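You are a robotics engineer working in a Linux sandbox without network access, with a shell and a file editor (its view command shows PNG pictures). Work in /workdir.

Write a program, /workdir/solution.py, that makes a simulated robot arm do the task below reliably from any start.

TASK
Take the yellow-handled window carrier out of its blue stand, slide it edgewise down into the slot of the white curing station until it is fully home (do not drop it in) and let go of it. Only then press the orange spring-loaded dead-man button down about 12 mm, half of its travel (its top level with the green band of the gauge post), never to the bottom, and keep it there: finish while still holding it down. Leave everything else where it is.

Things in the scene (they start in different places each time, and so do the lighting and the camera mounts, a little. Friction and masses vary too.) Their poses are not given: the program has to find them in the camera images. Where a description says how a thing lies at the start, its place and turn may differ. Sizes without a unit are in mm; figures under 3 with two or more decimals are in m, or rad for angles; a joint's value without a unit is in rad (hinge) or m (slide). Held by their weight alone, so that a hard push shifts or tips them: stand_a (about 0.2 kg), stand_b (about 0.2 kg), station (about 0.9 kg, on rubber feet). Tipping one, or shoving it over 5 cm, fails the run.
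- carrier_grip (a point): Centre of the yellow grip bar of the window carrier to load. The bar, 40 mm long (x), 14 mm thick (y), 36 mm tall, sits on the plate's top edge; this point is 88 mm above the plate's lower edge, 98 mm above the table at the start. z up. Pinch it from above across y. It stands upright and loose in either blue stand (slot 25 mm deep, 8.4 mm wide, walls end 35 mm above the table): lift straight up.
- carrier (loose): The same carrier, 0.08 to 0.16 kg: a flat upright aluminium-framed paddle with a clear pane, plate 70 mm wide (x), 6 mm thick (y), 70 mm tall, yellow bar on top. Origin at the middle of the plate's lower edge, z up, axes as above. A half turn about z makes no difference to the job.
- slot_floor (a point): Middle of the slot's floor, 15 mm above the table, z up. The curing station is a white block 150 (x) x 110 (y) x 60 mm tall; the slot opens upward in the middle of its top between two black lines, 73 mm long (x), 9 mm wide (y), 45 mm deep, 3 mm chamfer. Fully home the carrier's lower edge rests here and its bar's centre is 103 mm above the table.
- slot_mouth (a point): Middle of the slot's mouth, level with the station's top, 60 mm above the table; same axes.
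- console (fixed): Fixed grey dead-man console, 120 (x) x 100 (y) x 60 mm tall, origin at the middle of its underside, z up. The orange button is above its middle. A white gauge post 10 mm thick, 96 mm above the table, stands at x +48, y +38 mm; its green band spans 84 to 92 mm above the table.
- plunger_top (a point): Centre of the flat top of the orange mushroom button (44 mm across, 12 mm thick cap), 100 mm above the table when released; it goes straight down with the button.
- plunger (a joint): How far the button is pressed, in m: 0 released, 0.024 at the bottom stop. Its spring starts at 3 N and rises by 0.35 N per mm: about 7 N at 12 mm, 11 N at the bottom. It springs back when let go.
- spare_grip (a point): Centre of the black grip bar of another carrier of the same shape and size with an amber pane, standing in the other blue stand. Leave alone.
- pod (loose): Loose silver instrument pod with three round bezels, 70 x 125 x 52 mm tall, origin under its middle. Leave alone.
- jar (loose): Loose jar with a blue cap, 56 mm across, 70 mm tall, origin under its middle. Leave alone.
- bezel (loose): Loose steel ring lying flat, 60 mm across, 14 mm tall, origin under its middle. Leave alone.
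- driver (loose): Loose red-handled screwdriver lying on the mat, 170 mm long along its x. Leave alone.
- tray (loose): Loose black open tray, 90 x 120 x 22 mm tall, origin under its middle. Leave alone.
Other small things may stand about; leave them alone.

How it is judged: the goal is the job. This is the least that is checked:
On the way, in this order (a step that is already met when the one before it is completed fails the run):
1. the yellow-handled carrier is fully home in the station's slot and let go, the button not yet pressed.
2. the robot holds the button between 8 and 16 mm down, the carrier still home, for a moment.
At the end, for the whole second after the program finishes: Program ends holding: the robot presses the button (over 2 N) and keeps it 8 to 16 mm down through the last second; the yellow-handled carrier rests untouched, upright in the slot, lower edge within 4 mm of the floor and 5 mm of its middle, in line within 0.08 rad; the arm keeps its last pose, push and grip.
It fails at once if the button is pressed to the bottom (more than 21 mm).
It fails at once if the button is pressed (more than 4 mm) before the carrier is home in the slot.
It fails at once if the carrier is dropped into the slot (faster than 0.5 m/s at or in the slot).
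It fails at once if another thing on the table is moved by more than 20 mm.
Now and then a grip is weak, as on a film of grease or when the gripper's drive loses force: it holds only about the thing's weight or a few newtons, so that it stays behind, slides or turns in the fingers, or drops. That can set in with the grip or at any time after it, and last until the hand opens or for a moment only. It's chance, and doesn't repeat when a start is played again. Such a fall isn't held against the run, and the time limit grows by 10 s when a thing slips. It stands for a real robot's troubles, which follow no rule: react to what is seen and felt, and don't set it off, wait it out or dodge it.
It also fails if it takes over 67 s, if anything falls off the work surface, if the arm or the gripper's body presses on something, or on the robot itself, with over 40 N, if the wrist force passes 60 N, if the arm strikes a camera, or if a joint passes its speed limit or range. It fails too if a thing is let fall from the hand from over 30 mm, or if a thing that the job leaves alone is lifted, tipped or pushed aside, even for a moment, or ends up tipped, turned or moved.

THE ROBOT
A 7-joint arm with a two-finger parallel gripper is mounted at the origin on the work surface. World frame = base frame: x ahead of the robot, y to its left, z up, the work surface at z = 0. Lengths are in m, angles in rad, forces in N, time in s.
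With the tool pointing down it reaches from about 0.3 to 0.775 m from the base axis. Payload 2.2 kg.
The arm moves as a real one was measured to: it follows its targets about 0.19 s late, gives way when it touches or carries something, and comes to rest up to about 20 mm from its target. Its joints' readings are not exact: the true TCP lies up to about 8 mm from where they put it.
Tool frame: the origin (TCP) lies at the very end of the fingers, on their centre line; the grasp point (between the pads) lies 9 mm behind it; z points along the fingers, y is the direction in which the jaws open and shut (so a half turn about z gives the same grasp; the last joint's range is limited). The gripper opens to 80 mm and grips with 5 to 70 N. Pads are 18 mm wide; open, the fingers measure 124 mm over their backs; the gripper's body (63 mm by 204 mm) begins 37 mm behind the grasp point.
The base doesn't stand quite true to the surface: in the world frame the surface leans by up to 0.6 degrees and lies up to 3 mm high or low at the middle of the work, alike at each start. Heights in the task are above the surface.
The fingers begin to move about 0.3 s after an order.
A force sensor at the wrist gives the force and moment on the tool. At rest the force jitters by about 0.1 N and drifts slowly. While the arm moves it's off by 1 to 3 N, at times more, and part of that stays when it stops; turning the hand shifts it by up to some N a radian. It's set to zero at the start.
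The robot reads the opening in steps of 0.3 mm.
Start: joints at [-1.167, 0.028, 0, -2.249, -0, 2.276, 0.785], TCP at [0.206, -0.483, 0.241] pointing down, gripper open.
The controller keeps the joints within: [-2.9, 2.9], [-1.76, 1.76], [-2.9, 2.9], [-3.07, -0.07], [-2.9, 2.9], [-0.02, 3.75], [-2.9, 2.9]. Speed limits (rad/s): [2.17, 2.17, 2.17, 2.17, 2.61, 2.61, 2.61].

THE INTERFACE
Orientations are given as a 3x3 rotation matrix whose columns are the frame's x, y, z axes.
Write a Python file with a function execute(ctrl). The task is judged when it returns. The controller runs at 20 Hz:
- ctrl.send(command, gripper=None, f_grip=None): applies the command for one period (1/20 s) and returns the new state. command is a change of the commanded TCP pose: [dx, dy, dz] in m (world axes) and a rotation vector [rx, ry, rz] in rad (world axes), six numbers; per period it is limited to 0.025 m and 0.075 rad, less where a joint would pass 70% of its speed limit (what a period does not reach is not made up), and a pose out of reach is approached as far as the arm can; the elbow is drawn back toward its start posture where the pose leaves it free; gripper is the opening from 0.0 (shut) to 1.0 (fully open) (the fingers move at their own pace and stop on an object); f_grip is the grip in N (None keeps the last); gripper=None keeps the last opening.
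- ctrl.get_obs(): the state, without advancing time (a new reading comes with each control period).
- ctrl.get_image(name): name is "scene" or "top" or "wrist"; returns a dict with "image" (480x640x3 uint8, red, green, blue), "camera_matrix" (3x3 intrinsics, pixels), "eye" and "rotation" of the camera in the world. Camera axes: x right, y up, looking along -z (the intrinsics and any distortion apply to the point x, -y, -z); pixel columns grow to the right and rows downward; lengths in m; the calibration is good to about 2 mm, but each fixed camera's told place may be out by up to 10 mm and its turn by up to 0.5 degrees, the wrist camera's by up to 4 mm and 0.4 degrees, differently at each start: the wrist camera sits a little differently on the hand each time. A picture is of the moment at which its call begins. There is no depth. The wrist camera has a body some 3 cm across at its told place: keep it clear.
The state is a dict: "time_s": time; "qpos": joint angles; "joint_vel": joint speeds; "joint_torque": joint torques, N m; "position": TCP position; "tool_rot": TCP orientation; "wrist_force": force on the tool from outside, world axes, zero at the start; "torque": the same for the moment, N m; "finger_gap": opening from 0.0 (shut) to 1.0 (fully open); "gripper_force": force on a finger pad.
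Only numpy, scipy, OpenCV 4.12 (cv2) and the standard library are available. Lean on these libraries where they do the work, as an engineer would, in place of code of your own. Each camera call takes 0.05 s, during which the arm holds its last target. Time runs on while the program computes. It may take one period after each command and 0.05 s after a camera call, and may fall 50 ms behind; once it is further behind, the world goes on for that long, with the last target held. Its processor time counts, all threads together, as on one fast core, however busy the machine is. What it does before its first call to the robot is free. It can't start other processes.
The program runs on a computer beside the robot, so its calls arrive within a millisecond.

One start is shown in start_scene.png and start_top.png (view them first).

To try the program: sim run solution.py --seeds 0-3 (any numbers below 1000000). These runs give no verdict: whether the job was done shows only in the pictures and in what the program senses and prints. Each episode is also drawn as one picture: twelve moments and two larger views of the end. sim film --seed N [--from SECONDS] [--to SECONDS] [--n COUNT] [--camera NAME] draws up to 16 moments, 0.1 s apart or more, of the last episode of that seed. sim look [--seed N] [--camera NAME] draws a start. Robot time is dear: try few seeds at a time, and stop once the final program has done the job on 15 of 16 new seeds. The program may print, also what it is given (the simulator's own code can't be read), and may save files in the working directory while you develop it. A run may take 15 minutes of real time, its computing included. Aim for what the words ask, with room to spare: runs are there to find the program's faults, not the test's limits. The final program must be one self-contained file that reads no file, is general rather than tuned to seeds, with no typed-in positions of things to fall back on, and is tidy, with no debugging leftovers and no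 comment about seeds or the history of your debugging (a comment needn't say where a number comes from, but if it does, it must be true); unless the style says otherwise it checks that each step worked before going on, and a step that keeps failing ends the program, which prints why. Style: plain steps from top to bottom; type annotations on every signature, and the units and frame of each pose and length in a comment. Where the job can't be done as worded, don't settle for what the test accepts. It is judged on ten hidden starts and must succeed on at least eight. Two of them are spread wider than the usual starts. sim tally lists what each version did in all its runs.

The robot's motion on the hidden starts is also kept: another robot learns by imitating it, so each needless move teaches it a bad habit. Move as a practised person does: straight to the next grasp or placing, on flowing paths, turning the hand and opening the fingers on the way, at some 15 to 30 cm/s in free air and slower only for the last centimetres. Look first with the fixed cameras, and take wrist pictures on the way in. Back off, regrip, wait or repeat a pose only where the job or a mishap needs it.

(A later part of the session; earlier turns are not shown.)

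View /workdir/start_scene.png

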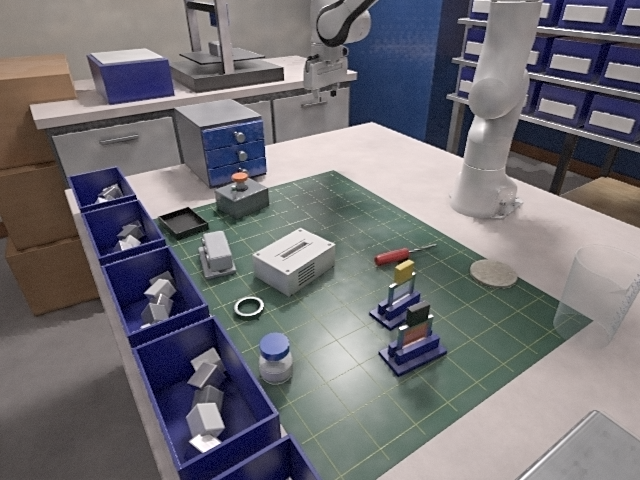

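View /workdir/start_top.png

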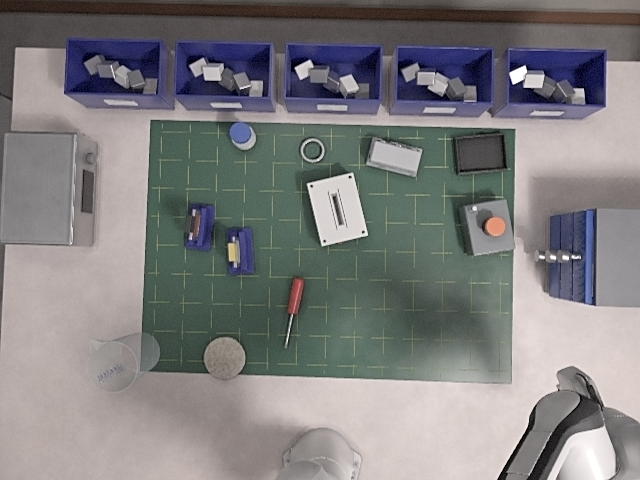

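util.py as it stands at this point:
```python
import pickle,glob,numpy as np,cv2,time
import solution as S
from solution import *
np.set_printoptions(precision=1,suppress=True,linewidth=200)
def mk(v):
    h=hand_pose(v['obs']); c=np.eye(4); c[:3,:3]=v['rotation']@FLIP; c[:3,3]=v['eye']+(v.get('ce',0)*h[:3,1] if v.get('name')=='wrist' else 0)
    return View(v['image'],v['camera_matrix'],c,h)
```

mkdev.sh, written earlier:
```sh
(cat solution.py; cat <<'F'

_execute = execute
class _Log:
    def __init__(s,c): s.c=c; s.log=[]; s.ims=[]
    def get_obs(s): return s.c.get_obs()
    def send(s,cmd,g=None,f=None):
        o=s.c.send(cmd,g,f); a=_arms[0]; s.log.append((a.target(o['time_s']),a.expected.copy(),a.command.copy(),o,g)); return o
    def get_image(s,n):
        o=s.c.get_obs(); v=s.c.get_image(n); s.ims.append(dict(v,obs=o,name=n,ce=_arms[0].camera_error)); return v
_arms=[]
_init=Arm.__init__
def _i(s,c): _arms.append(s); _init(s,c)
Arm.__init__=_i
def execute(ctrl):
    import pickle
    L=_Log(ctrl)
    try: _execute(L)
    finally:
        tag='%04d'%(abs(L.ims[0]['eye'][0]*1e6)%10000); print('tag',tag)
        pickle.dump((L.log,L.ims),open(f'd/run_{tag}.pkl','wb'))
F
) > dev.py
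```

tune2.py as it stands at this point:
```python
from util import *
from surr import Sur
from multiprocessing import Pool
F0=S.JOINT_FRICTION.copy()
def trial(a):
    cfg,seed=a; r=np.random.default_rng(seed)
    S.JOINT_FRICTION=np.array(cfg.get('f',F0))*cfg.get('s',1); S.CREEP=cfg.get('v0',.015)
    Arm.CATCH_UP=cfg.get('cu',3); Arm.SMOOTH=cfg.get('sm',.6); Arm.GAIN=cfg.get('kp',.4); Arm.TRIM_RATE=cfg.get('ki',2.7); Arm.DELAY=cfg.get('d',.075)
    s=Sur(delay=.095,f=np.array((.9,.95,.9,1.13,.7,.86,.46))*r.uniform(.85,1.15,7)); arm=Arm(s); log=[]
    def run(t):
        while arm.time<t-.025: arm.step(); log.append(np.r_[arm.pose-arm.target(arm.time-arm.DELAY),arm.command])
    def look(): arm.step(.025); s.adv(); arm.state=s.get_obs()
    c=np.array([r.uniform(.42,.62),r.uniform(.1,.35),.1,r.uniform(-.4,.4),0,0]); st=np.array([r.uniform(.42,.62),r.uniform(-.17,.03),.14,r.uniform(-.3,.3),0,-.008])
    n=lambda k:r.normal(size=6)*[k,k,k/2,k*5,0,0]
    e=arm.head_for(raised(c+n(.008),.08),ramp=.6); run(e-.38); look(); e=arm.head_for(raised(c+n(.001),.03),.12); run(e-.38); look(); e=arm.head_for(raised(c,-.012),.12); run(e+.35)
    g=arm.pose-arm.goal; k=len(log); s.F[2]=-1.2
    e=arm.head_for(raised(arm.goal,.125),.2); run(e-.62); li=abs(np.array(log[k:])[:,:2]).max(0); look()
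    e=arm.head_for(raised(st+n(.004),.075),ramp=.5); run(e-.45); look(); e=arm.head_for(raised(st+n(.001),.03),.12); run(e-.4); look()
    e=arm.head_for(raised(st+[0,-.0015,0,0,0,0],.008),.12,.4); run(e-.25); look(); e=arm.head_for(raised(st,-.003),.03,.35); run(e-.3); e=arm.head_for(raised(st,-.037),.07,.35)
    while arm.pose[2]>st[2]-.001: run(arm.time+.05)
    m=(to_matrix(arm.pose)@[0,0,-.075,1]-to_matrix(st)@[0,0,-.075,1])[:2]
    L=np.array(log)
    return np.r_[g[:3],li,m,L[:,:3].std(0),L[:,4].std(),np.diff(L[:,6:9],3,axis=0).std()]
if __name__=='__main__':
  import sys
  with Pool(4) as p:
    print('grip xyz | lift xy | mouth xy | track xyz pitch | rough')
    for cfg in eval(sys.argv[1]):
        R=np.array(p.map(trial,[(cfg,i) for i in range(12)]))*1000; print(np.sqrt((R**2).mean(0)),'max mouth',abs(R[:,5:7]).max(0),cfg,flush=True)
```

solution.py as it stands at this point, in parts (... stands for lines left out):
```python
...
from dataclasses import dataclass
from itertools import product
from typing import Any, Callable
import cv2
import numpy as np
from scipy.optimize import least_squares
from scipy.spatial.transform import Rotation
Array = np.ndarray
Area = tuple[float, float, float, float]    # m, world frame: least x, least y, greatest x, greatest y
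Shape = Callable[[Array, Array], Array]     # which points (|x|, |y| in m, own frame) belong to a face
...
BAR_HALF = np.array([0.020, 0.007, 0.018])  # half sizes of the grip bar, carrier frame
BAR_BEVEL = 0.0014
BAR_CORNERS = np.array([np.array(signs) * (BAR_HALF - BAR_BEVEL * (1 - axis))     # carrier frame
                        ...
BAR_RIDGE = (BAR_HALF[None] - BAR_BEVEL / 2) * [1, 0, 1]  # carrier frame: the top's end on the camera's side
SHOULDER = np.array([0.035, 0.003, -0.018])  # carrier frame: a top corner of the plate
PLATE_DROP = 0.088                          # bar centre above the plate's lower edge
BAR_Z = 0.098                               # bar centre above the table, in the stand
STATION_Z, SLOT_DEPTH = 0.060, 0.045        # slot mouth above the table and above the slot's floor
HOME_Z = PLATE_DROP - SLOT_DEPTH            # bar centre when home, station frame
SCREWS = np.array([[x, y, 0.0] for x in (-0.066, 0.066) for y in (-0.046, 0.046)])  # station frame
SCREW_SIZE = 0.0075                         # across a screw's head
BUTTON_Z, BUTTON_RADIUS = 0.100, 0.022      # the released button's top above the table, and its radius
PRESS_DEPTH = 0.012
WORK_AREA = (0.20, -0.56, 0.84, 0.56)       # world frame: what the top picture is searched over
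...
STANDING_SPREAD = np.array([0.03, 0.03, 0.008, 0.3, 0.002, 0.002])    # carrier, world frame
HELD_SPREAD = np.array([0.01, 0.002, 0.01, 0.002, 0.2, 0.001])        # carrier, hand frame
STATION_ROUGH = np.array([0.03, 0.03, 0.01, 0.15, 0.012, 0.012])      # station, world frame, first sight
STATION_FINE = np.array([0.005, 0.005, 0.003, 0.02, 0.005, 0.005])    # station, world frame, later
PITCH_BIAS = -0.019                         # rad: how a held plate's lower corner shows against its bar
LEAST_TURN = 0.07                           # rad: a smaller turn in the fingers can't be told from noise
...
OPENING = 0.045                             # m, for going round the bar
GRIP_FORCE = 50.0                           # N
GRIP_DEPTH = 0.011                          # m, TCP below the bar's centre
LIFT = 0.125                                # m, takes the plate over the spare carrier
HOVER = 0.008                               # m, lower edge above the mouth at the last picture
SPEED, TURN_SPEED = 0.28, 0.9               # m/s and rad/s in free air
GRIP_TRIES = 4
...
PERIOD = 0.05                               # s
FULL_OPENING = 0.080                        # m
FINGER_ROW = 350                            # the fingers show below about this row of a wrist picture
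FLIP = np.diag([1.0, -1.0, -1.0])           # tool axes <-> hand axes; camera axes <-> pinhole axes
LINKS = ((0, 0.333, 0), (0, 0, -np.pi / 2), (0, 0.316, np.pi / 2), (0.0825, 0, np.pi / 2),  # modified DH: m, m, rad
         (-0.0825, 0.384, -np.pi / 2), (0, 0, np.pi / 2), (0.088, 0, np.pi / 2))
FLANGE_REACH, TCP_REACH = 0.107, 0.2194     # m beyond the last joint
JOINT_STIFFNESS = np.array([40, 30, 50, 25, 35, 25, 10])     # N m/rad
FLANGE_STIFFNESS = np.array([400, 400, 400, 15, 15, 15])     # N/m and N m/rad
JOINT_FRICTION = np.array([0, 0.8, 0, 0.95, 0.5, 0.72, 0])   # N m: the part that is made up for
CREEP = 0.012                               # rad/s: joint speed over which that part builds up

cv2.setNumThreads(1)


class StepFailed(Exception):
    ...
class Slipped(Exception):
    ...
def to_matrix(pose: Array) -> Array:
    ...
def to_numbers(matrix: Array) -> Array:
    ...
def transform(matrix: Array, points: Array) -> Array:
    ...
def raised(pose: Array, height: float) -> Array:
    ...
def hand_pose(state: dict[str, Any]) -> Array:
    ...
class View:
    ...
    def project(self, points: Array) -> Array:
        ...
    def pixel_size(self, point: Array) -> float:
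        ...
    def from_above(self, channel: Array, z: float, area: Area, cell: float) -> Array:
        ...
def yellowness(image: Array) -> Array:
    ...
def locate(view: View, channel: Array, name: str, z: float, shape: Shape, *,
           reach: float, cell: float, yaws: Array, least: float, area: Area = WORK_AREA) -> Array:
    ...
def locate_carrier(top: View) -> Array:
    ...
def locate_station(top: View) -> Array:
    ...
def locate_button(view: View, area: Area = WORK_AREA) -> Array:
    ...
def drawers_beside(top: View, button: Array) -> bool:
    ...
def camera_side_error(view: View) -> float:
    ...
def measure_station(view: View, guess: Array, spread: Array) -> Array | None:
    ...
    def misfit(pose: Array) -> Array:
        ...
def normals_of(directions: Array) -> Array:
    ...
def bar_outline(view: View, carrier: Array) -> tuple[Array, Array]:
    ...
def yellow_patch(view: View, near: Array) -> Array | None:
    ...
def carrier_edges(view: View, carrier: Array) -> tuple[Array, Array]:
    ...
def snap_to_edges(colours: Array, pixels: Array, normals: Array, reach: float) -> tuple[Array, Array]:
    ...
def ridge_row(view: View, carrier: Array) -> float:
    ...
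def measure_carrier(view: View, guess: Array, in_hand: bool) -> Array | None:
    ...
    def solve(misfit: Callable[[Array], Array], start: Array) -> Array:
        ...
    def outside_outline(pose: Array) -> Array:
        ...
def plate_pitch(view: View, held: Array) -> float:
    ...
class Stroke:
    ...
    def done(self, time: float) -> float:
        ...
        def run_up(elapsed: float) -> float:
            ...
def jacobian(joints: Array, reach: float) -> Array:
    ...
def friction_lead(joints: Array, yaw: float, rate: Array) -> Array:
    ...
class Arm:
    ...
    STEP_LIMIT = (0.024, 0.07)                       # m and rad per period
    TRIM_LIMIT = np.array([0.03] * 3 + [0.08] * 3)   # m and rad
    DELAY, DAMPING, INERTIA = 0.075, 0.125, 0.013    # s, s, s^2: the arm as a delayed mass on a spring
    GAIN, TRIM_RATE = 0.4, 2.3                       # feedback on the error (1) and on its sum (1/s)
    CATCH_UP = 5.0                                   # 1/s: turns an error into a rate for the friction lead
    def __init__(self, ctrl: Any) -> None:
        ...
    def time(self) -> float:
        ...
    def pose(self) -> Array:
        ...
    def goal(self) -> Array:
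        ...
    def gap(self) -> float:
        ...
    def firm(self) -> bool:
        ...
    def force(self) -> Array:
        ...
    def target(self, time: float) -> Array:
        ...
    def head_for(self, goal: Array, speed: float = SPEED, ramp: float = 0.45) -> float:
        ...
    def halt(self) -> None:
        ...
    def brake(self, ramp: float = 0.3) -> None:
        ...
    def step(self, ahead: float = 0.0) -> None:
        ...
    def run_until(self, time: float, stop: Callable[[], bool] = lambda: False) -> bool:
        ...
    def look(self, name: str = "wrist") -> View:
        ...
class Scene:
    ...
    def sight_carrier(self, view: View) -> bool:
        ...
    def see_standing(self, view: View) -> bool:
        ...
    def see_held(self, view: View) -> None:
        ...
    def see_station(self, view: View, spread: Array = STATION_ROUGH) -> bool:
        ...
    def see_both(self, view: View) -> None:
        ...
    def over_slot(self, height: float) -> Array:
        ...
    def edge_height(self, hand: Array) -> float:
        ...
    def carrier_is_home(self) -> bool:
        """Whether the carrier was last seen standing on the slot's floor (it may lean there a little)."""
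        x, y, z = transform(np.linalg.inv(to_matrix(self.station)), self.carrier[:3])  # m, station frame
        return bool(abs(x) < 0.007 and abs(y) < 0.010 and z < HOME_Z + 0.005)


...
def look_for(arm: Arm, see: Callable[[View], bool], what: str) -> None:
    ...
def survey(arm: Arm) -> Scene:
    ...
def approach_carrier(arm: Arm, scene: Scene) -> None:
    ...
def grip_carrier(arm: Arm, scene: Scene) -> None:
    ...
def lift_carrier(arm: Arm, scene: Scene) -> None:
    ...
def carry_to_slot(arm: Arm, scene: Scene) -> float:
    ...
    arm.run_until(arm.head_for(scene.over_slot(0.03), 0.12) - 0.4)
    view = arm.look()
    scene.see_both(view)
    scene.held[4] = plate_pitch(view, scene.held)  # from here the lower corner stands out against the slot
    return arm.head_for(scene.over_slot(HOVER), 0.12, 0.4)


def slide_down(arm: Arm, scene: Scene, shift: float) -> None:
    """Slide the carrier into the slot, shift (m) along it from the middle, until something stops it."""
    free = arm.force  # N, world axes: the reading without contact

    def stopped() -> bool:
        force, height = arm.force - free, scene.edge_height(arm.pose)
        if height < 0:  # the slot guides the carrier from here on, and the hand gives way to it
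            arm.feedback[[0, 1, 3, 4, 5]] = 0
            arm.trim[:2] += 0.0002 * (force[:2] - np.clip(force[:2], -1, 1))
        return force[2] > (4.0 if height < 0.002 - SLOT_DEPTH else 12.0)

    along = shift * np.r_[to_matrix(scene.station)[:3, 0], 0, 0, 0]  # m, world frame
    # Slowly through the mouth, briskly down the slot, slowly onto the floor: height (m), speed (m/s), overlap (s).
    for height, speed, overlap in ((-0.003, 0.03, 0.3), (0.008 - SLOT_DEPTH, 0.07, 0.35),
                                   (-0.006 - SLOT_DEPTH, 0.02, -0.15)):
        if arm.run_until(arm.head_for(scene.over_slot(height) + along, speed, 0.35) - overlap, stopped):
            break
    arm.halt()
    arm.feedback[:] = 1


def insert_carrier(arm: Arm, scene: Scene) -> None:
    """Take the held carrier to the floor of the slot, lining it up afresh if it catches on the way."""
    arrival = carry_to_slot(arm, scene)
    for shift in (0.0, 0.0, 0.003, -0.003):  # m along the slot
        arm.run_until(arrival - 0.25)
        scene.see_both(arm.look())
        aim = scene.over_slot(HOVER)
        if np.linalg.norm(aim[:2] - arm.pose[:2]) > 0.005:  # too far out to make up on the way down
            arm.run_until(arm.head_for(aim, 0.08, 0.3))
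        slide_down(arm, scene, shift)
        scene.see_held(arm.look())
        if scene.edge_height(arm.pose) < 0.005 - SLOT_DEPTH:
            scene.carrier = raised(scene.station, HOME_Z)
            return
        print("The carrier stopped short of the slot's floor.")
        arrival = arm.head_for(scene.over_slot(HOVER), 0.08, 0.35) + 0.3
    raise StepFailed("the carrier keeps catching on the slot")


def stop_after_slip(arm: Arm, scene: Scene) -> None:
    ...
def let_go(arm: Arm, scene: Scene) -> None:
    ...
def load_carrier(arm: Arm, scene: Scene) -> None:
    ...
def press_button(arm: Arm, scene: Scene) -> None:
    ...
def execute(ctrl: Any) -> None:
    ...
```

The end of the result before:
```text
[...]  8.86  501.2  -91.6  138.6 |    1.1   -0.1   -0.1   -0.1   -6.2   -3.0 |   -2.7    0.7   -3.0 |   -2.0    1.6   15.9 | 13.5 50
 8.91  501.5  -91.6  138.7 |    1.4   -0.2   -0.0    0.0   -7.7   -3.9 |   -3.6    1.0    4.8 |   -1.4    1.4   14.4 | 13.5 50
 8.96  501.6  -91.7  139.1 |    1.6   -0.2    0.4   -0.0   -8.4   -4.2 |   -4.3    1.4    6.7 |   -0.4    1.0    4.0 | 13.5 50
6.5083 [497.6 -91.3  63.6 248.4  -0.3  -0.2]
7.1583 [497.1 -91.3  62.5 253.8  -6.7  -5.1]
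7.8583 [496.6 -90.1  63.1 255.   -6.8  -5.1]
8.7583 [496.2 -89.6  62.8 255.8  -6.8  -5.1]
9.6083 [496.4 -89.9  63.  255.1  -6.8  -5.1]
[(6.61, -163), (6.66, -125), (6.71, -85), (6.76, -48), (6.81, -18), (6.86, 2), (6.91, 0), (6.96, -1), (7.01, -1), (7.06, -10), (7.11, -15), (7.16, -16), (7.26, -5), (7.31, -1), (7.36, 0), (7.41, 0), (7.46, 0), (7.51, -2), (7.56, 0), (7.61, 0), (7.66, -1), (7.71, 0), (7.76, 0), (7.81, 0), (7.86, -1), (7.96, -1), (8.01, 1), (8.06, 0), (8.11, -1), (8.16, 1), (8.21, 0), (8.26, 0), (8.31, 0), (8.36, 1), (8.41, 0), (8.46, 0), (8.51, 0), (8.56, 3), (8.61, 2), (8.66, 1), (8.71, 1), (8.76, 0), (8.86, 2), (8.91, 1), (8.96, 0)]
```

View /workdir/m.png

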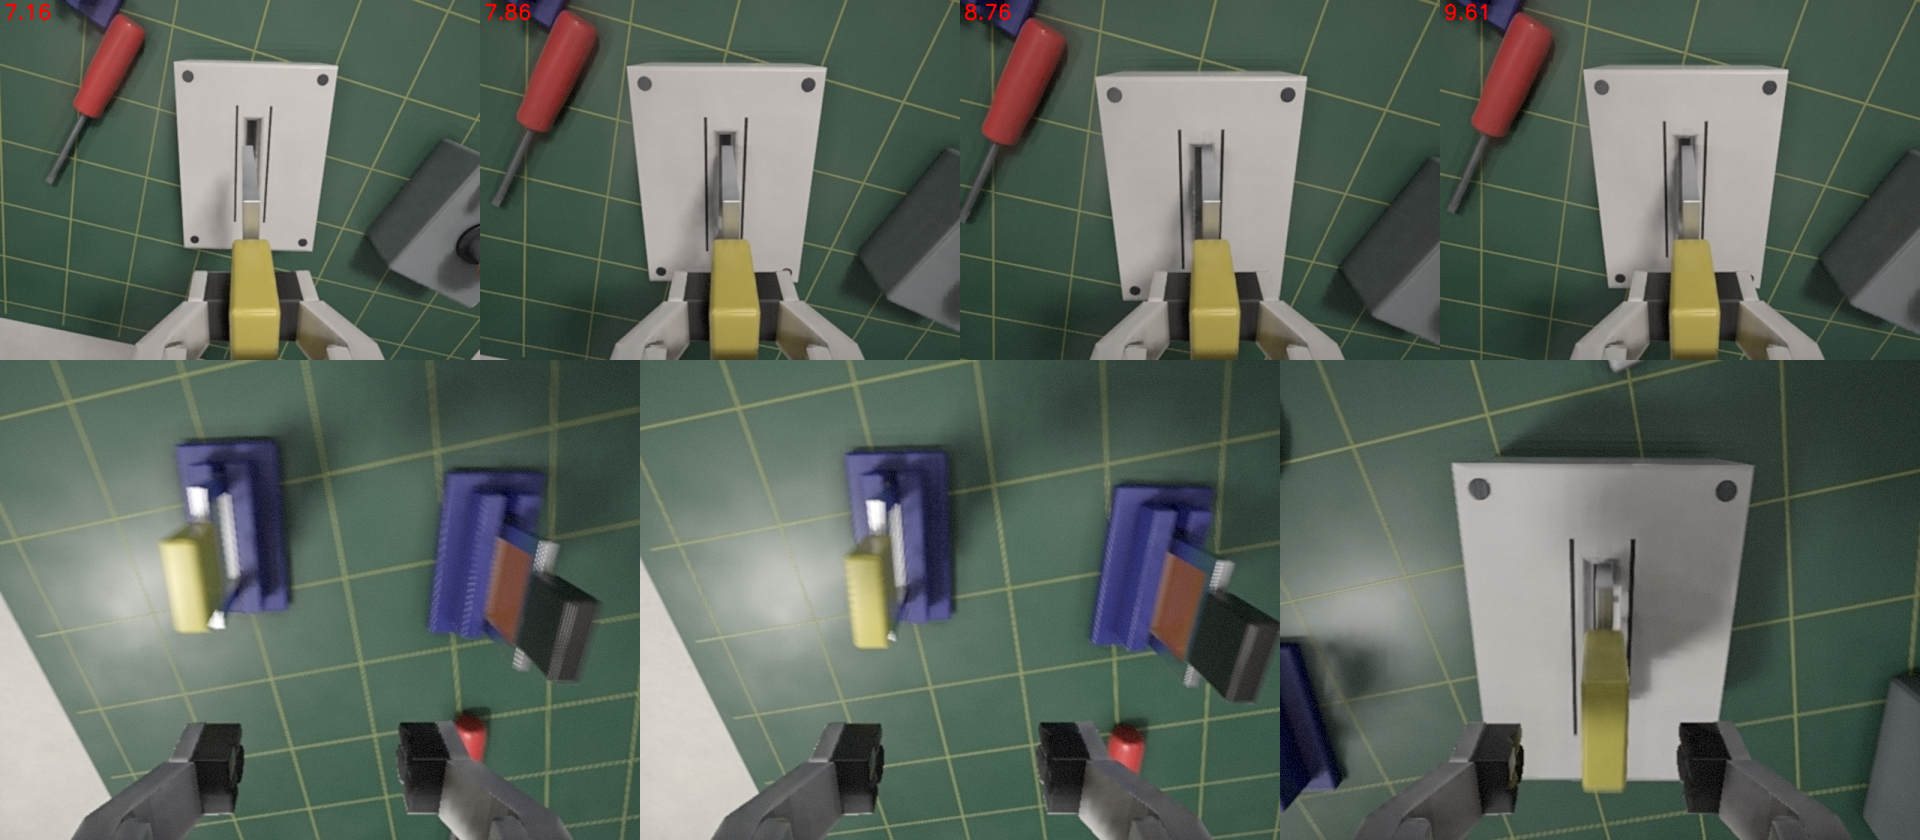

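```bash
cd /workdir; sed -e "s/s=Sur(delay=.095,/s=Sur(ns=cfg.get('ns',.03),delay=.095,/" -e "s/cfg.get('v0',.015)/.012/; s/cfg.get('cu',3)/5/; s/cfg.get('ki',2.7)/2.3/" tune2.py > tune3.py; export OMP_NUM_THREADS=1; python3 tune3.py "[dict(ns=n,f=[a,.8,b,.95,.5,.72,c]) for n in (0,.03) for a,b,c in ((0,0,0),(.3,.3,0),(.5,.5,.2),(.6,0,.2))]"
```

```text
grip xyz | lift xy | mouth xy | track xyz pitch | rough
[0.5 0.7 0.7 1.4 3.3 0.4 0.6 1.9 2.3 1.4 5.4 2.9] max mouth [0.9 1.6] {'ns': 0, 'f': [0, 0.8, 0, 0.95, 0.5, 0.72, 0]}
[0.5 0.6 0.7 1.4 3.5 0.3 0.5 2.  2.4 1.4 5.3 2.9] max mouth [0.6 1.3] {'ns': 0, 'f': [0.3, 0.8, 0.3, 0.95, 0.5, 0.72, 0]}
[0.5 0.5 0.7 1.5 3.1 0.4 0.3 2.1 2.5 1.3 5.3 2.9] max mouth [0.6 0.5] {'ns': 0, 'f': [0.5, 0.8, 0.5, 0.95, 0.5, 0.72, 0.2]}
[0.5 0.5 0.7 2.3 1.6 0.4 0.3 2.1 2.4 1.3 5.4 2.9] max mouth [0.7 0.6] {'ns': 0, 'f': [0.6, 0.8, 0, 0.95, 0.5, 0.72, 0.2]}
[0.5 0.7 0.6 2.3 2.4 0.4 0.5 1.9 2.4 1.3 5.1 2.9] max mouth [0.8 1.3] {'ns': 0.03, 'f': [0, 0.8, 0, 0.95, 0.5, 0.72, 0]}
[0.5 0.7 0.5 2.2 2.4 0.5 0.5 2.1 2.5 1.4 5.1 2.9] max mouth [0.9 1.1] {'ns': 0.03, 'f': [0.3, 0.8, 0.3, 0.95, 0.5, 0.72, 0]}
[0.5 0.7 0.4 2.2 2.1 0.6 0.7 2.2 2.5 1.3 5.1 2.9] max mouth [1.  1.7] {'ns': 0.03, 'f': [0.5, 0.8, 0.5, 0.95, 0.5, 0.72, 0.2]}
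[0.5 0.5 0.5 2.7 1.2 0.6 0.5 2.1 2.4 1.3 5.1 2.9] max mouth [1.  0.9] {'ns': 0.03, 'f': [0.6, 0.8, 0, 0.95, 0.5, 0.72, 0.2]}
```

```bash
cd /workdir; python3 - <<'E'
s=open('solution.py').read()
def rep(a,b):
    global s
    assert s.count(a)==1,a
    s=s.replace(a,b)
rep("np.array([0, 0.8, 0, 0.95, 0.5, 0.72, 0])   #","np.array([0.55, 0.8, 0, 0.95, 0.5, 0.72, 0.2])  #")
rep('''        aim = scene.over_slot(HOVER)
        if np.linalg.norm(aim[:2] - arm.pose[:2]) > 0.005:  # too far out to make up on the way down
            arm.run_until(arm.head_for(aim, 0.08, 0.3))
''','')
a=s.index("def slide_down"); b=s.index("def insert_carrier")
s=s[:a]+'''def slide_down(arm: Arm, scene: Scene, shift: float) -> None:
    """Slide the carrier into the slot, shift (m) along it from the middle, until something stops it."""
    free = arm.force  # N, world axes: the reading without contact
    along = shift * np.r_[to_matrix(scene.station)[:3, 0], 0, 0, 0]  # m, world frame
    edge = transform(to_matrix(scene.held), np.array([0.0, 0.0, -PLATE_DROP]))  # m, hand frame: the lower edge

    def lined_up() -> bool:
        miss = transform(to_matrix(arm.pose), edge) - transform(to_matrix(arm.goal), edge)  # m, world axes
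        return bool(np.linalg.norm(miss[:2]) < 0.001)

    def stopped() -> bool:
        force, height = arm.force - free, scene.edge_height(arm.pose)
        if height < -0.002:  # the slot guides the carrier from here on, and the hand gives way to it
            arm.feedback[[0, 1, 3, 4, 5]] = 0
            arm.trim[:2] += 0.0002 * (force[:2] - np.clip(force[:2], -1, 1))
        return bool(force[2] > (4.0 if height < 0.002 - SLOT_DEPTH else 10.0))

    end = arm.head_for(scene.over_slot(0.003) + along, 0.03, 0.3)
    arm.run_until(end - 0.25)
    arm.run_until(end + 0.8, lined_up)
    if not arm.run_until(arm.head_for(scene.over_slot(0.007 - SLOT_DEPTH) + along, 0.06, 0.5) - 0.4, stopped):
        arm.run_until(arm.head_for(scene.over_slot(-0.006 - SLOT_DEPTH) + along, 0.02, 0.35) + 0.15, stopped)
    arm.halt()
    arm.feedback[:] = 1


'''+s[b:]
rep("z < HOME_Z + 0.005","z < HOME_Z + 0.008")
open('solution.py','w').write(s)
E
sh mkdev.sh; sim run dev.py --seeds 36,41-47 2>&1 | grep -v -e drawn -e printed
```

```text
seed 36: ran (16.25 s)
  peaks (forces smoothed over 0.04 s; joint_speed as a share of its limit): {'wrist_N': 7.44, 'joint_speed': 0.5}
    10.15 mouth [0.5 0.1] maxF [1.  0.6 4. ] [-0.6 -0.3  4.4] h -46.1
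       rel [-0.1 -0.4 41.6] False
    The carrier is home and the button is held 12.4 mm down with 7.2 N.
    tag 4517
seed 41: ran (17.2 s)
  peaks (forces smoothed over 0.04 s; joint_speed as a share of its limit): {'wrist_N': 16.3, 'joint_speed': 0.37}
    9.45 mouth [0.4 0.2] maxF [0.5 0.7 0.5] [-4.5  0.2 20.4] h -1.8
    The carrier stopped short of the slot's floor.
    11.35 mouth [ 0.2 -0.1] maxF [2.1 0.5 9.7] [-2.7 -0.2 12.3] h -1.3
    The carrier stopped short of the slot's floor.
    13.45 mouth [ 3.6 -0.5] maxF [0.5 0.5 0.5] [-5.1  0.8 21.6] h -1.8
    The carrier stopped short of the slot's floor.
    15.35 mouth [-2.7  0.3] maxF [2.  0.4 9.7] [-2.6 -0.1 11.8] h -1.7
    The carrier stopped short of the slot's floor.
    Stopped: the carrier keeps catching on the slot.
    tag 1782
seed 42: ran (17.25 s, 0.05 s of it while the program computed)
  peaks (forces smoothed over 0.04 s; joint_speed as a share of its limit): {'wrist_N': 7.67, 'joint_speed': 0.47}
    10.40 mouth [-0.2  0.2] maxF [1.3 0.9 3.6] [-0.5  0.9  4.1] h -46.1
       rel [ 1.1  0.5 42.9] True
    The carrier is home and the button is held 12.2 mm down with 7.1 N.
    tag 6174
seed 43: ran (16.41 s, 0.06 s of it while the program computed)
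  peaks (forces smoothed over 0.04 s; joint_speed as a share of its limit): {'wrist_N': 7.7, 'joint_speed': 0.52}
    9.76 mouth [ 0.5 -1. ] maxF [1.4 0.5 3.7] [-1.6  0.   4.2] h -46.2
       rel [ 0.5  0.2 44.9] False
    The carrier is home and the button is held 12.1 mm down with 7.1 N.
    tag 8589
seed 44: ran (18.0 s, 0.05 s of it while the program computed)
  peaks (forces smoothed over 0.04 s; joint_speed as a share of its limit): {'wrist_N': 8.1, 'joint_speed': 0.42}
    12.00 mouth [1.1 0.7] maxF [0.7 0.9 1.7] [-0.9  0.7  5.3] h -45.0
       rel [ 0.5 -0.1 44.2] False
    The carrier is home and the button is held 12.0 mm down with 6.6 N.
    tag 5135
seed 45: ran (16.13 s, 0.08 s of it while the program computed)
  peaks (forces smoothed over 0.04 s; joint_speed as a share of its limit): {'wrist_N': 7.48, 'joint_speed': 0.23}
    9.98 mouth [ 0.6 -0.2] maxF [0.7 0.9 0.7] [-2.1  1.   8.1] h -46.5
       rel [ 0.6  0.8 42.6] False
    The carrier is home and the button is held 12.3 mm down with 6.9 N.
    tag 5542
seed 46: ran (16.1 s, 0.05 s of it while the program computed)
  peaks (forces smoothed over 0.04 s; joint_speed as a share of its limit): {'wrist_N': 7.47, 'joint_speed': 0.23}
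    10.00 mouth [ 0.8 -0.3] maxF [1.  0.6 3.6] [-1.3  0.2  4.3] h -46.2
       rel [ 0.3 -0.3 42.1] False
    The carrier is home and the button is held 12.2 mm down with 6.8 N.
    tag 4886
seed 47: ran (17.35 s)
  peaks (forces smoothed over 0.04 s; joint_speed as a share of its limit): {'wrist_N': 14.85, 'joint_speed': 0.31}
    9.75 mouth [ 0.8 -0.3] maxF [1.1 0.5 9.7] [-1.5  0.2 11.8] h -0.6
    The carrier stopped short of the slot's floor.
    11.65 mouth [-0.3 -0.6] maxF [1.  0.6 8.4] [-1.4  0.2 10.7] h -1.2
    The carrier stopped short of the slot's floor.
    13.70 mouth [ 2.7 -0.1] maxF [1.7 1.3 7.5] [-2.4  1.3 10.1] h -1.7
    The carrier stopped short of the slot's floor.
    15.50 mouth [-3.5 -0.4] maxF [0.3 0.6 0.8] [-1.5  0.7 12.7] h -2.1
    The carrier stopped short of the slot's floor.
    Stopped: the carrier keeps catching on the slot.
    tag 0252
8 run
```

```bash
cd /workdir; cat > ov2.py <<'E'
from util import *
import sys
out=[]
for tag in sys.argv[1:]:
    log,ims=pickle.load(open(f'd/run_{tag}.pkl','rb')); row=[]; top=mk(ims[0]); sc=Scene(locate_carrier(top),locate_station(top),None,False,np.array([0,0,.012,0,0,0]))
    sc.sight_carrier(mk(ims[2])); sc.see_standing(mk(ims[3])); g=[l for l in log if l[3]['gripper_force']>30][0][3]
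    sc.held=to_numbers(np.linalg.inv(hand_pose(g))@to_matrix(sc.carrier))*[1,0,1,0,1,0]+[0,0,0,0,PITCH_BIAS,0]; print(sc.held*1000)
    sc.see_held(mk(ims[4])); print(sc.held*1000); sc.see_station(mk(ims[5]))
    for k in (6,7,8,9,10,14):
        v=mk(ims[k]); p=measure_carrier(v,sc.held,True); sc.see_both(v)
        if k==6: sc.held[4]=plate_pitch(v,sc.held)
        print(tag,k,p*1000,sc.held*1000,sc.station*1000); M=v.hand@to_matrix(sc.held)
        im=cv2.resize(v.image[:,:,::-1],None,fx=3,fy=3,interpolation=cv2.INTER_CUBIC); f=lambda x:((x+.5)*3-.5).round().astype(np.int32)
        cv2.polylines(im,[f(bar_outline(v,M)[1])],True,(0,0,255))
        for z in(-.018,-.088): cv2.polylines(im,[f(v.project(transform(M,np.array([[.035,-.003,z],[.035,.003,z]]))))],False,(0,0,255))
        cv2.polylines(im,[f(v.project(transform(to_matrix(sc.station),np.array([[.0395,-.0075,0],[.0395,.0075,0],[-.0395,.0075,0],[-.0395,-.0075,0]]))))],True,(0,160,0))
        c=f(v.project(M[None,:3,3]))[0,0]; row.append(im[440:,c-160:c+140])
    out.append(np.hstack(row))
cv2.imwrite('m.png',np.vstack(out))
E
python3 ov2.py 1782 0252
```

View /workdir/m.png

```text
[ -0.1   0.   11.6   0.  -20.3   0. ]
[ -0.9   0.2  10.6   0.  -20.3   0. ]
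1782 6 [ -1.2   0.2  10.1  -3.6 -18.3 -10.8] [ -1.2   0.2  10.1   0.  -16.    0. ] [ 525.4   -0.1   67.4 -132.5   -5.2   -4.9]
1782 7 [ -1.3   0.2   9.9  -2.9 -20.7 -17.3] [ -1.3   0.2   9.9   0.  -16.    0. ] [ 525.1    1.2   67.7 -130.8   -5.2   -4.8]
1782 8 [ -1.1   0.5  10.3 -10.1  -9.2  -0.9] [ -1.1   0.5  10.3   0.  -16.    0. ] [ 524.8    1.7   67.5 -130.6   -5.2   -4.8]
1782 9 [ -1.1   0.4  10.3  -8.9 -16.3  -1.9] [ -1.1   0.4  10.3   0.  -16.    0. ] [ 525.     1.4   67.6 -130.5   -5.2   -4.8]
1782 10 [-1.1  0.5 10.3 -7.7 -1.5 -1.4] [ -1.1   0.5  10.3   0.  -16.    0. ] [ 524.8    1.7   67.4 -130.5   -5.2   -4.8]
1782 14 [-1.1  0.5 10.3 -9.  -2.6 -1.2] [ -1.1   0.5  10.3   0.  -16.    0. ] [ 524.8    1.8   67.4 -130.4   -5.2   -4.8]
[  1.3   0.   12.2   0.  -23.9   0. ]
[ -0.5   0.3  11.9   0.  -23.9   0. ]
0252 6 [ -0.5   0.4  11.9  -2.9 -10.9  -0.7] [ -0.5   0.4  11.9   0.  -18.3   0. ] [ 523.4 -138.4   60.3   66.6   -4.7   -8.3]
0252 7 [-0.5  0.4 11.9 -2.  -9.2 -0.7] [ -0.5   0.4  11.9   0.  -18.3   0. ] [ 523.2 -136.4   61.    70.6   -4.8   -8.2]
0252 8 [-0.2  0.4 12.6 -0.8 -1.3 -0.1] [ -0.2   0.4  12.6   0.  -18.3   0. ] [ 523.1 -135.7   61.3   70.6   -4.9   -8.2]
0252 9 [-0.5  0.4 12.1 -2.5 -6.  -0.5] [ -0.5   0.4  12.1   0.  -18.3   0. ] [ 523.3 -136.1   61.8   70.2   -4.9   -8.2]
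0252 10 [-0.3  0.4 12.4 -1.3 -1.8 -0.3] [ -0.3   0.4  12.4   0.  -18.3   0. ] [ 523.2 -135.8   61.3   71.    -4.9   -8.2]
0252 14 [-0.4  0.3 12.1 -0.6 -1.5 -0.2] [ -0.4   0.3  12.1   0.  -18.3   0. ] [ 523.3 -135.8   61.5   71.8   -4.9   -8.2]
```

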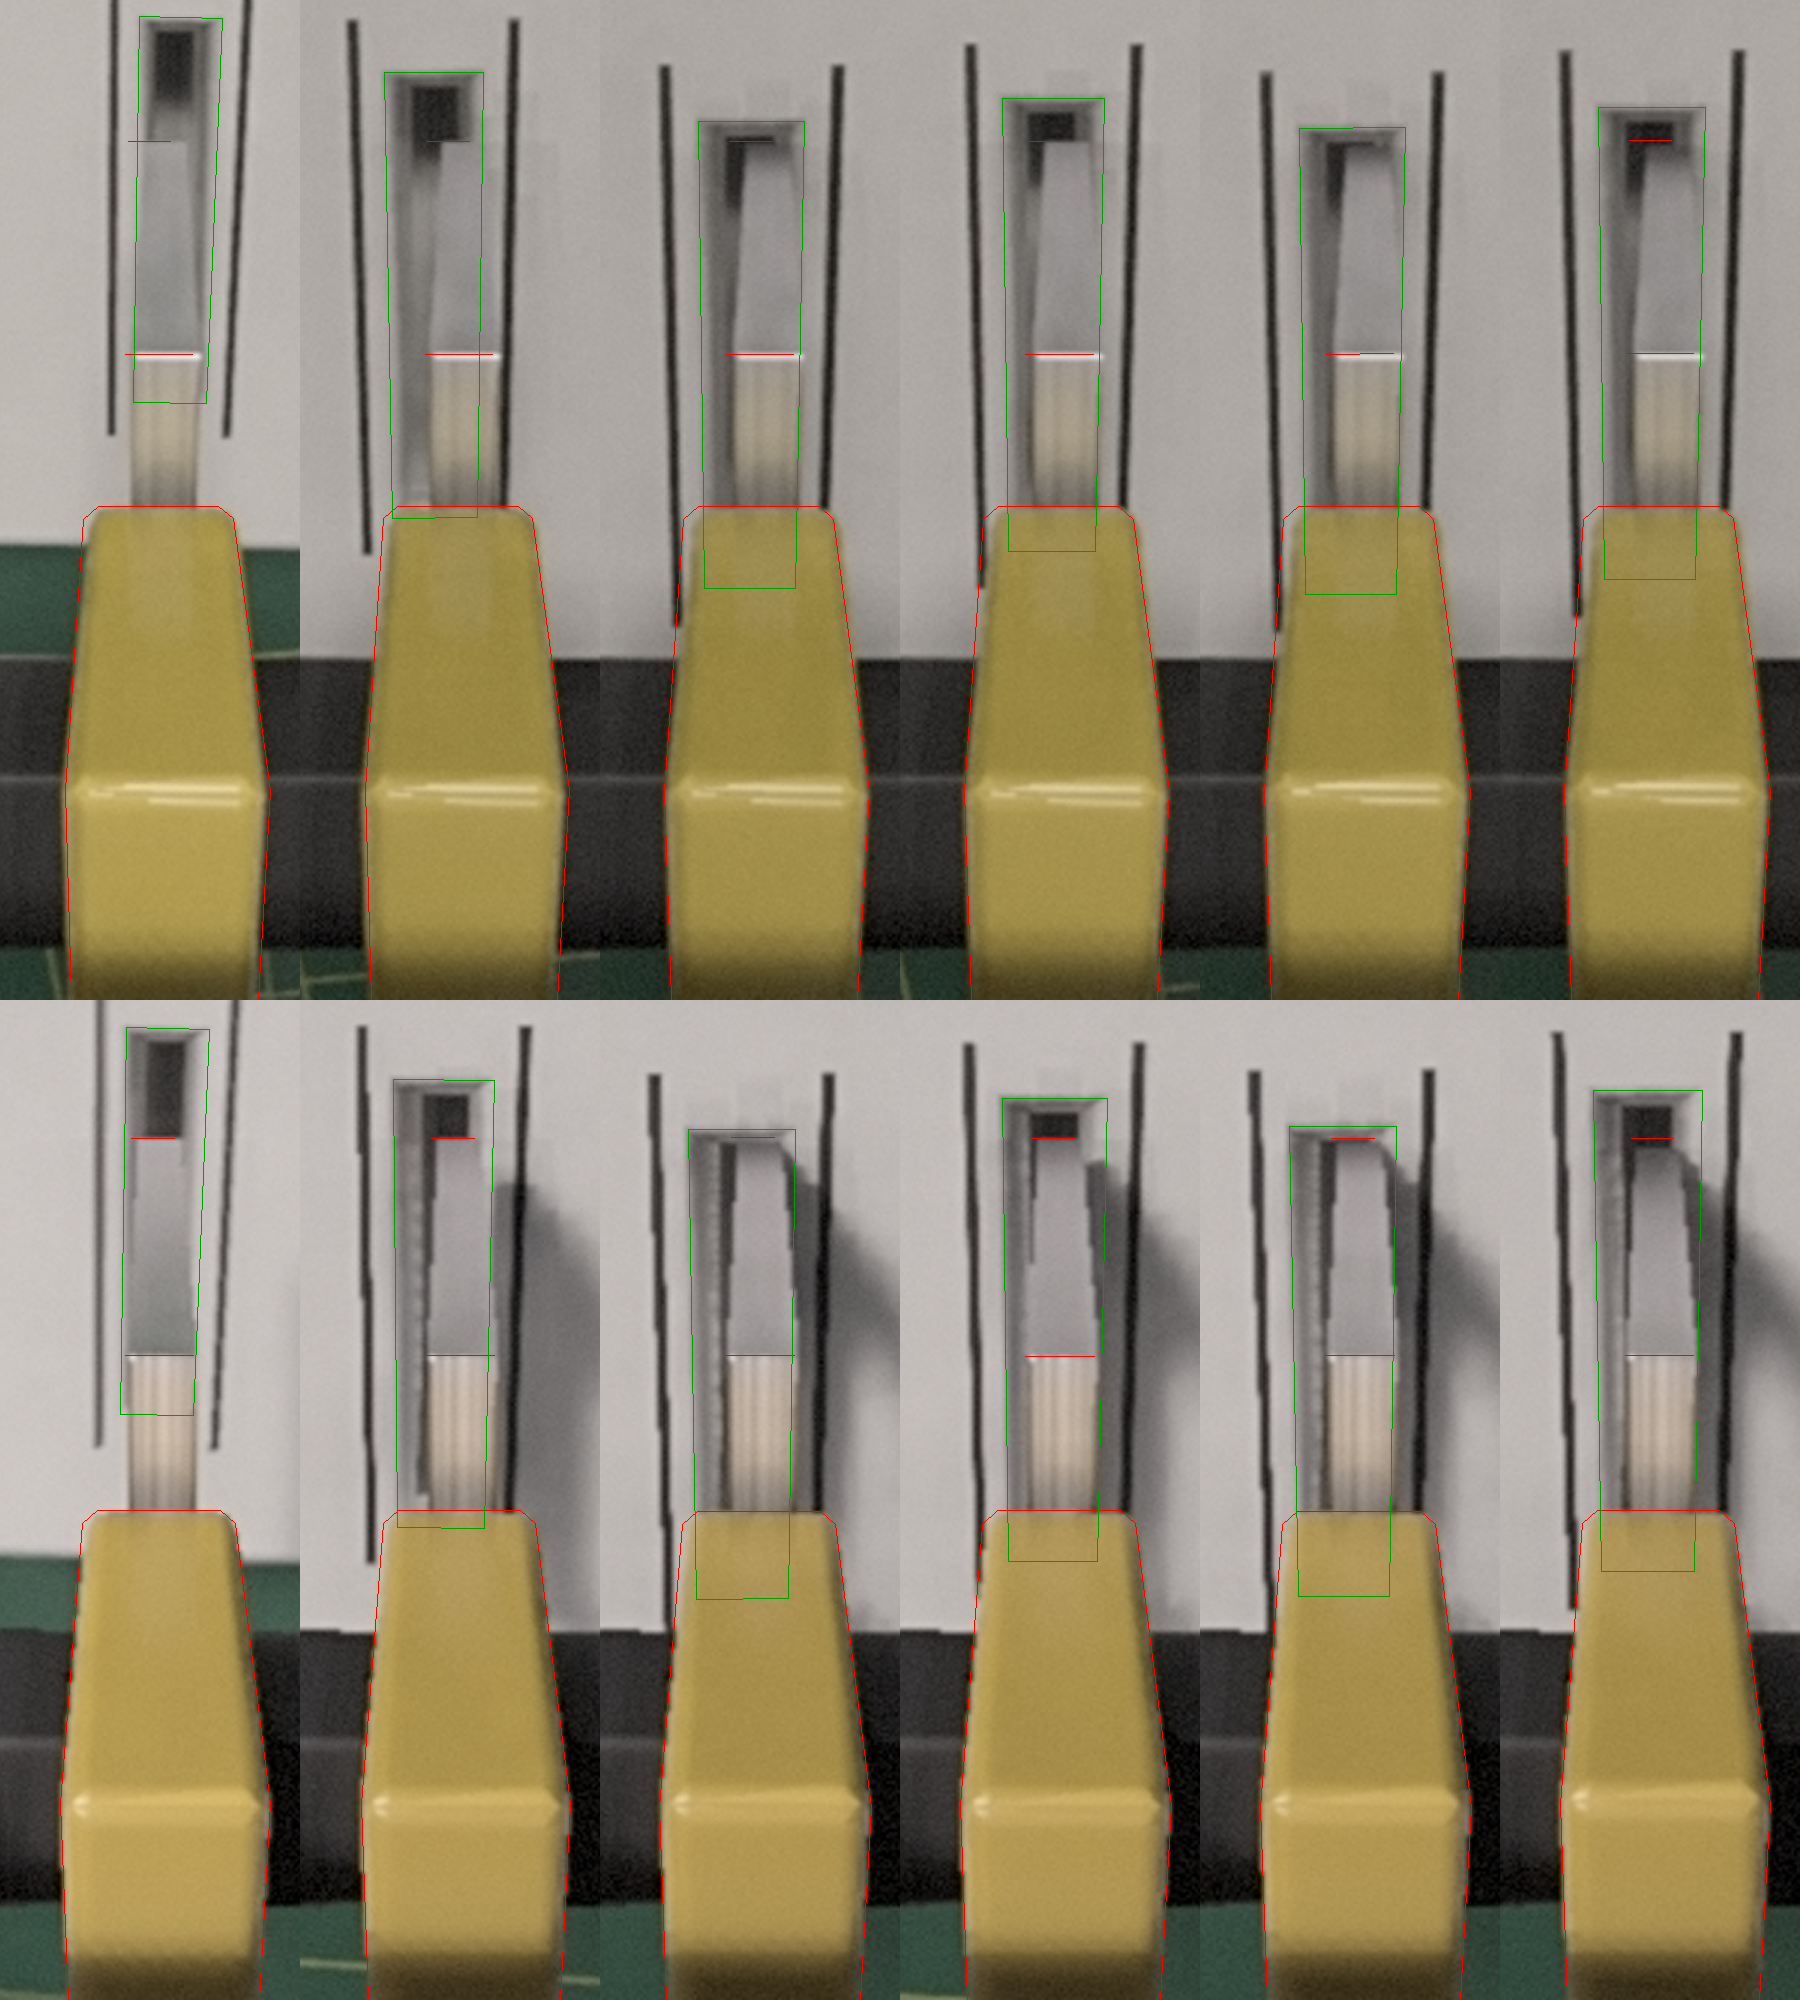

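```bash
cd /workdir; cat > t7.py <<'E'
from util import *
R=[]
for f in sorted(glob.glob('d/run_*')):
    log,ims=pickle.load(open(f,'rb')); st=locate_station(mk(ims[0])); sp=STATION_ROUGH; r=[]
    t=np.array([l[3]['time_s'] for l in log]); q=np.array([l[3]['qpos'] for l in log])
    for im in ims[4:]:
        o=im['obs']
        if im['name']!='wrist' or np.linalg.norm(o['position'][:2]-st[:2])>.1: continue
        p=measure_station(mk(im),st,sp)
        if p is None: continue
        st=p; sp=STATION_FINE; k=np.searchsorted(t,o['time_s']+.001)
        row=[np.arctan2(p[1],p[0])*1000,o['joint_torque'][0],o['joint_torque'][2],o['joint_vel'][0],o['joint_vel'][2]]
        for j in (0,2):
          for w in (.001,.002,.004):
            x=0
            for d in np.diff(q[:k,j]): x=np.clip(x+d,-w,w)
            row.append(x/w)
        r.append(row)
    if f[-8:-4] in('1782','0252','4517'): print(np.array(r).round(2).tolist())
    if len(r)>2: r=np.array(r); R.append(r-r.mean(0))
R=np.vstack(R); np.set_printoptions(precision=2); print(R[:,0].std())
for c in ([1],[2],[1,2],[3,4],[5],[6],[7],[5,8],[6,9],[7,10],[1,2,3,4],[1,2,3,4,6,9]):
    k=np.linalg.lstsq(R[:,c],R[:,0],rcond=None)[0]; print(c,k,(R[:,c]@k-R[:,0]).std().round(2))
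E
python3 t7.py
```

```text
[[-263.29, -0.03, 0.31, -0.3, -0.21, -1.0, -1.0, -1.0, -1.0, -1.0, -1.0], [-258.44, -0.58, -0.24, -0.07, -0.0, -1.0, -1.0, -1.0, -1.0, -1.0, -1.0], [-255.02, -0.88, 0.41, 0.0, 0.01, -1.0, -1.0, -1.0, 1.0, 1.0, 0.81], [-253.89, -0.87, 0.77, -0.02, 0.02, -1.0, -1.0, -1.0, 1.0, 1.0, 1.0], [-254.51, -0.95, 0.68, -0.02, 0.01, -1.0, -1.0, -1.0, 1.0, 1.0, 1.0], [-253.96, -0.84, 1.0, -0.01, 0.01, -1.0, -1.0, -1.0, 1.0, 1.0, 1.0], [-254.63, -0.9, 0.82, -0.01, 0.01, -1.0, -1.0, -1.0, 1.0, 1.0, 1.0], [-253.84, -1.34, 0.45, -0.01, 0.01, -1.0, -1.0, -1.0, 1.0, 1.0, 1.0], [-254.49, -0.78, 0.76, -0.0, 0.0, -1.0, -1.0, -1.0, 1.0, 1.0, 1.0], [-253.99, -1.13, 0.75, 0.0, 0.01, -1.0, -1.0, -1.0, 1.0, 1.0, 1.0]]
[[0.81, -0.36, 0.15, -0.21, -0.21, -1.0, -1.0, -1.0, -1.0, -1.0, -1.0], [-0.28, -0.84, -0.44, -0.07, -0.01, -1.0, -1.0, -1.0, -1.0, -1.0, -1.0], [2.21, -0.39, 0.75, -0.0, 0.0, -1.0, -1.0, -1.0, -0.92, -0.96, -0.98], [3.26, -1.09, 0.68, -0.02, 0.03, -1.0, -1.0, -1.0, 1.0, 1.0, 0.83], [2.65, -1.09, 0.81, -0.01, 0.0, -1.0, -1.0, -1.0, 1.0, 1.0, 1.0], [3.25, -1.11, 0.8, -0.01, 0.01, -1.0, -1.0, -1.0, 1.0, 1.0, 1.0], [2.7, -1.11, 0.82, -0.0, 0.0, -1.0, -1.0, -1.0, 1.0, 1.0, 1.0], [3.15, -1.09, 0.84, -0.01, 0.01, -1.0, -1.0, -1.0, 1.0, 1.0, 1.0], [2.74, -1.04, 0.88, -0.0, 0.0, -1.0, -1.0, -1.0, 1.0, 1.0, 1.0], [3.35, -1.12, 0.82, -0.01, 0.01, -1.0, -1.0, -1.0, 1.0, 1.0, 1.0]]
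[[-181.41, 0.15, 0.79, -0.22, -0.18, -1.0, -1.0, -1.0, -1.0, -1.0, -1.0], [-181.69, -0.73, -0.19, -0.01, -0.05, -1.0, -1.0, -1.0, -1.0, -1.0, -1.0], [-179.54, 0.45, 0.3, -0.0, 0.0, -1.0, -1.0, -1.0, -1.0, -1.0, -1.0], [-176.68, 0.53, -0.26, 0.01, -0.0, 1.0, 1.0, 0.36, -1.0, -1.0, -1.0], [-177.98, -0.45, -0.21, -0.0, -0.0, 1.0, 1.0, 0.59, -1.0, -1.0, -1.0]]
2.465679617771334
[1] [-4.86] 1.79
[2] [2.09] 2.33
[1, 2] [-4.72  1.81] 1.65
[3, 4] [18.13 -1.63] 1.72
[5] [1.69] 2.43
[6] [1.71] 2.43
[7] [1.82] 2.43
[5, 8] [1.65 2.22] 1.42
[6, 9] [1.69 2.23] 1.41
[7, 10] [1.82 2.29] 1.39
[1, 2, 3, 4] [-2.87  1.33 10.01 -1.02] 1.5
[1, 2, 3, 4, 6, 9] [-1.58  0.58  6.57 -2.24  1.8   1.29] 1.26
```

```bash
cd /workdir; cat > t8.py <<'E'
from util import *
np.set_printoptions(precision=2)
D=[]
for f in sorted(glob.glob('d/run_*')):
    log,ims=pickle.load(open(f,'rb')); st=locate_station(mk(ims[0])); sp=STATION_ROUGH; r=[]
    t=np.array([l[3]['time_s'] for l in log]); q=np.array([l[3]['qpos'] for l in log])
    for im in ims[4:]:
        o=im['obs']
        if im['name']!='wrist' or np.linalg.norm(o['position'][:2]-st[:2])>.1: continue
        p=measure_station(mk(im),st,sp)
        if p is None: continue
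        st=p; sp=STATION_FINE; k=np.searchsorted(t,o['time_s']+.001); J=jacobian(o['qpos'],TCP_REACH)
        Jp=J[:3]+np.cross(J[3:].T,p[:3]-o['position']).T; vel=Jp@o['joint_vel']
        if np.linalg.norm(vel[:2])<.08: r.append((p[[0,1,3]],np.vstack([Jp[:2],J[5]]),k,np.r_[vel[:2],J[5]@o['joint_vel']]))
    if len(r)>1: D.append((q,r))
def res(w,each=False):
    out=[]
    for q,r in D:
        s=np.zeros(7); Sx=[s]
        for d in np.diff(q[:r[-1][2]],axis=0): s=np.minimum(np.maximum(s+d,-w[:7]),w[:7]); Sx.append(s)
        e=np.array([p-J@Sx[k-1]-w[7]*v for p,J,k,v in r]); out.append((e-e.mean(0))*[1000,1000,300])
    return np.vstack(out)
print(len(D),res(np.zeros(8)).std(0))
for w in (.001,.0015,.002,.0025): print(w,res(np.r_[[w]*7,0]).std(0),res(np.r_[w,0,w,0,0,0,0,0]).std(0))
r=least_squares(lambda w:res(w/1000).ravel(),np.ones(8)*1.5,bounds=([0]*7+[-30],[6]*7+[30]),diff_step=.02,max_nfev=12); print(r.x,res(r.x/1000).std(0),abs(res(r.x/1000)).max(0),abs(res(np.zeros(8))).max(0))
E
python3 t8.py
```

```text
48 [0.35 1.07 0.33]
0.001 [0.46 0.79 0.33] [0.39 0.78 0.24]
0.0015 [0.58 0.7  0.43] [0.42 0.69 0.27]
0.002 [0.7  0.67 0.56] [0.45 0.67 0.33]
0.0025 [0.84 0.71 0.69] [0.48 0.72 0.42]
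[ 1.28  6.    1.11  0.    0.02  5.81  0.   16.51] [0.32 0.56 0.26] [1.2  1.75 0.92] [1.01 2.13 1.09]
```

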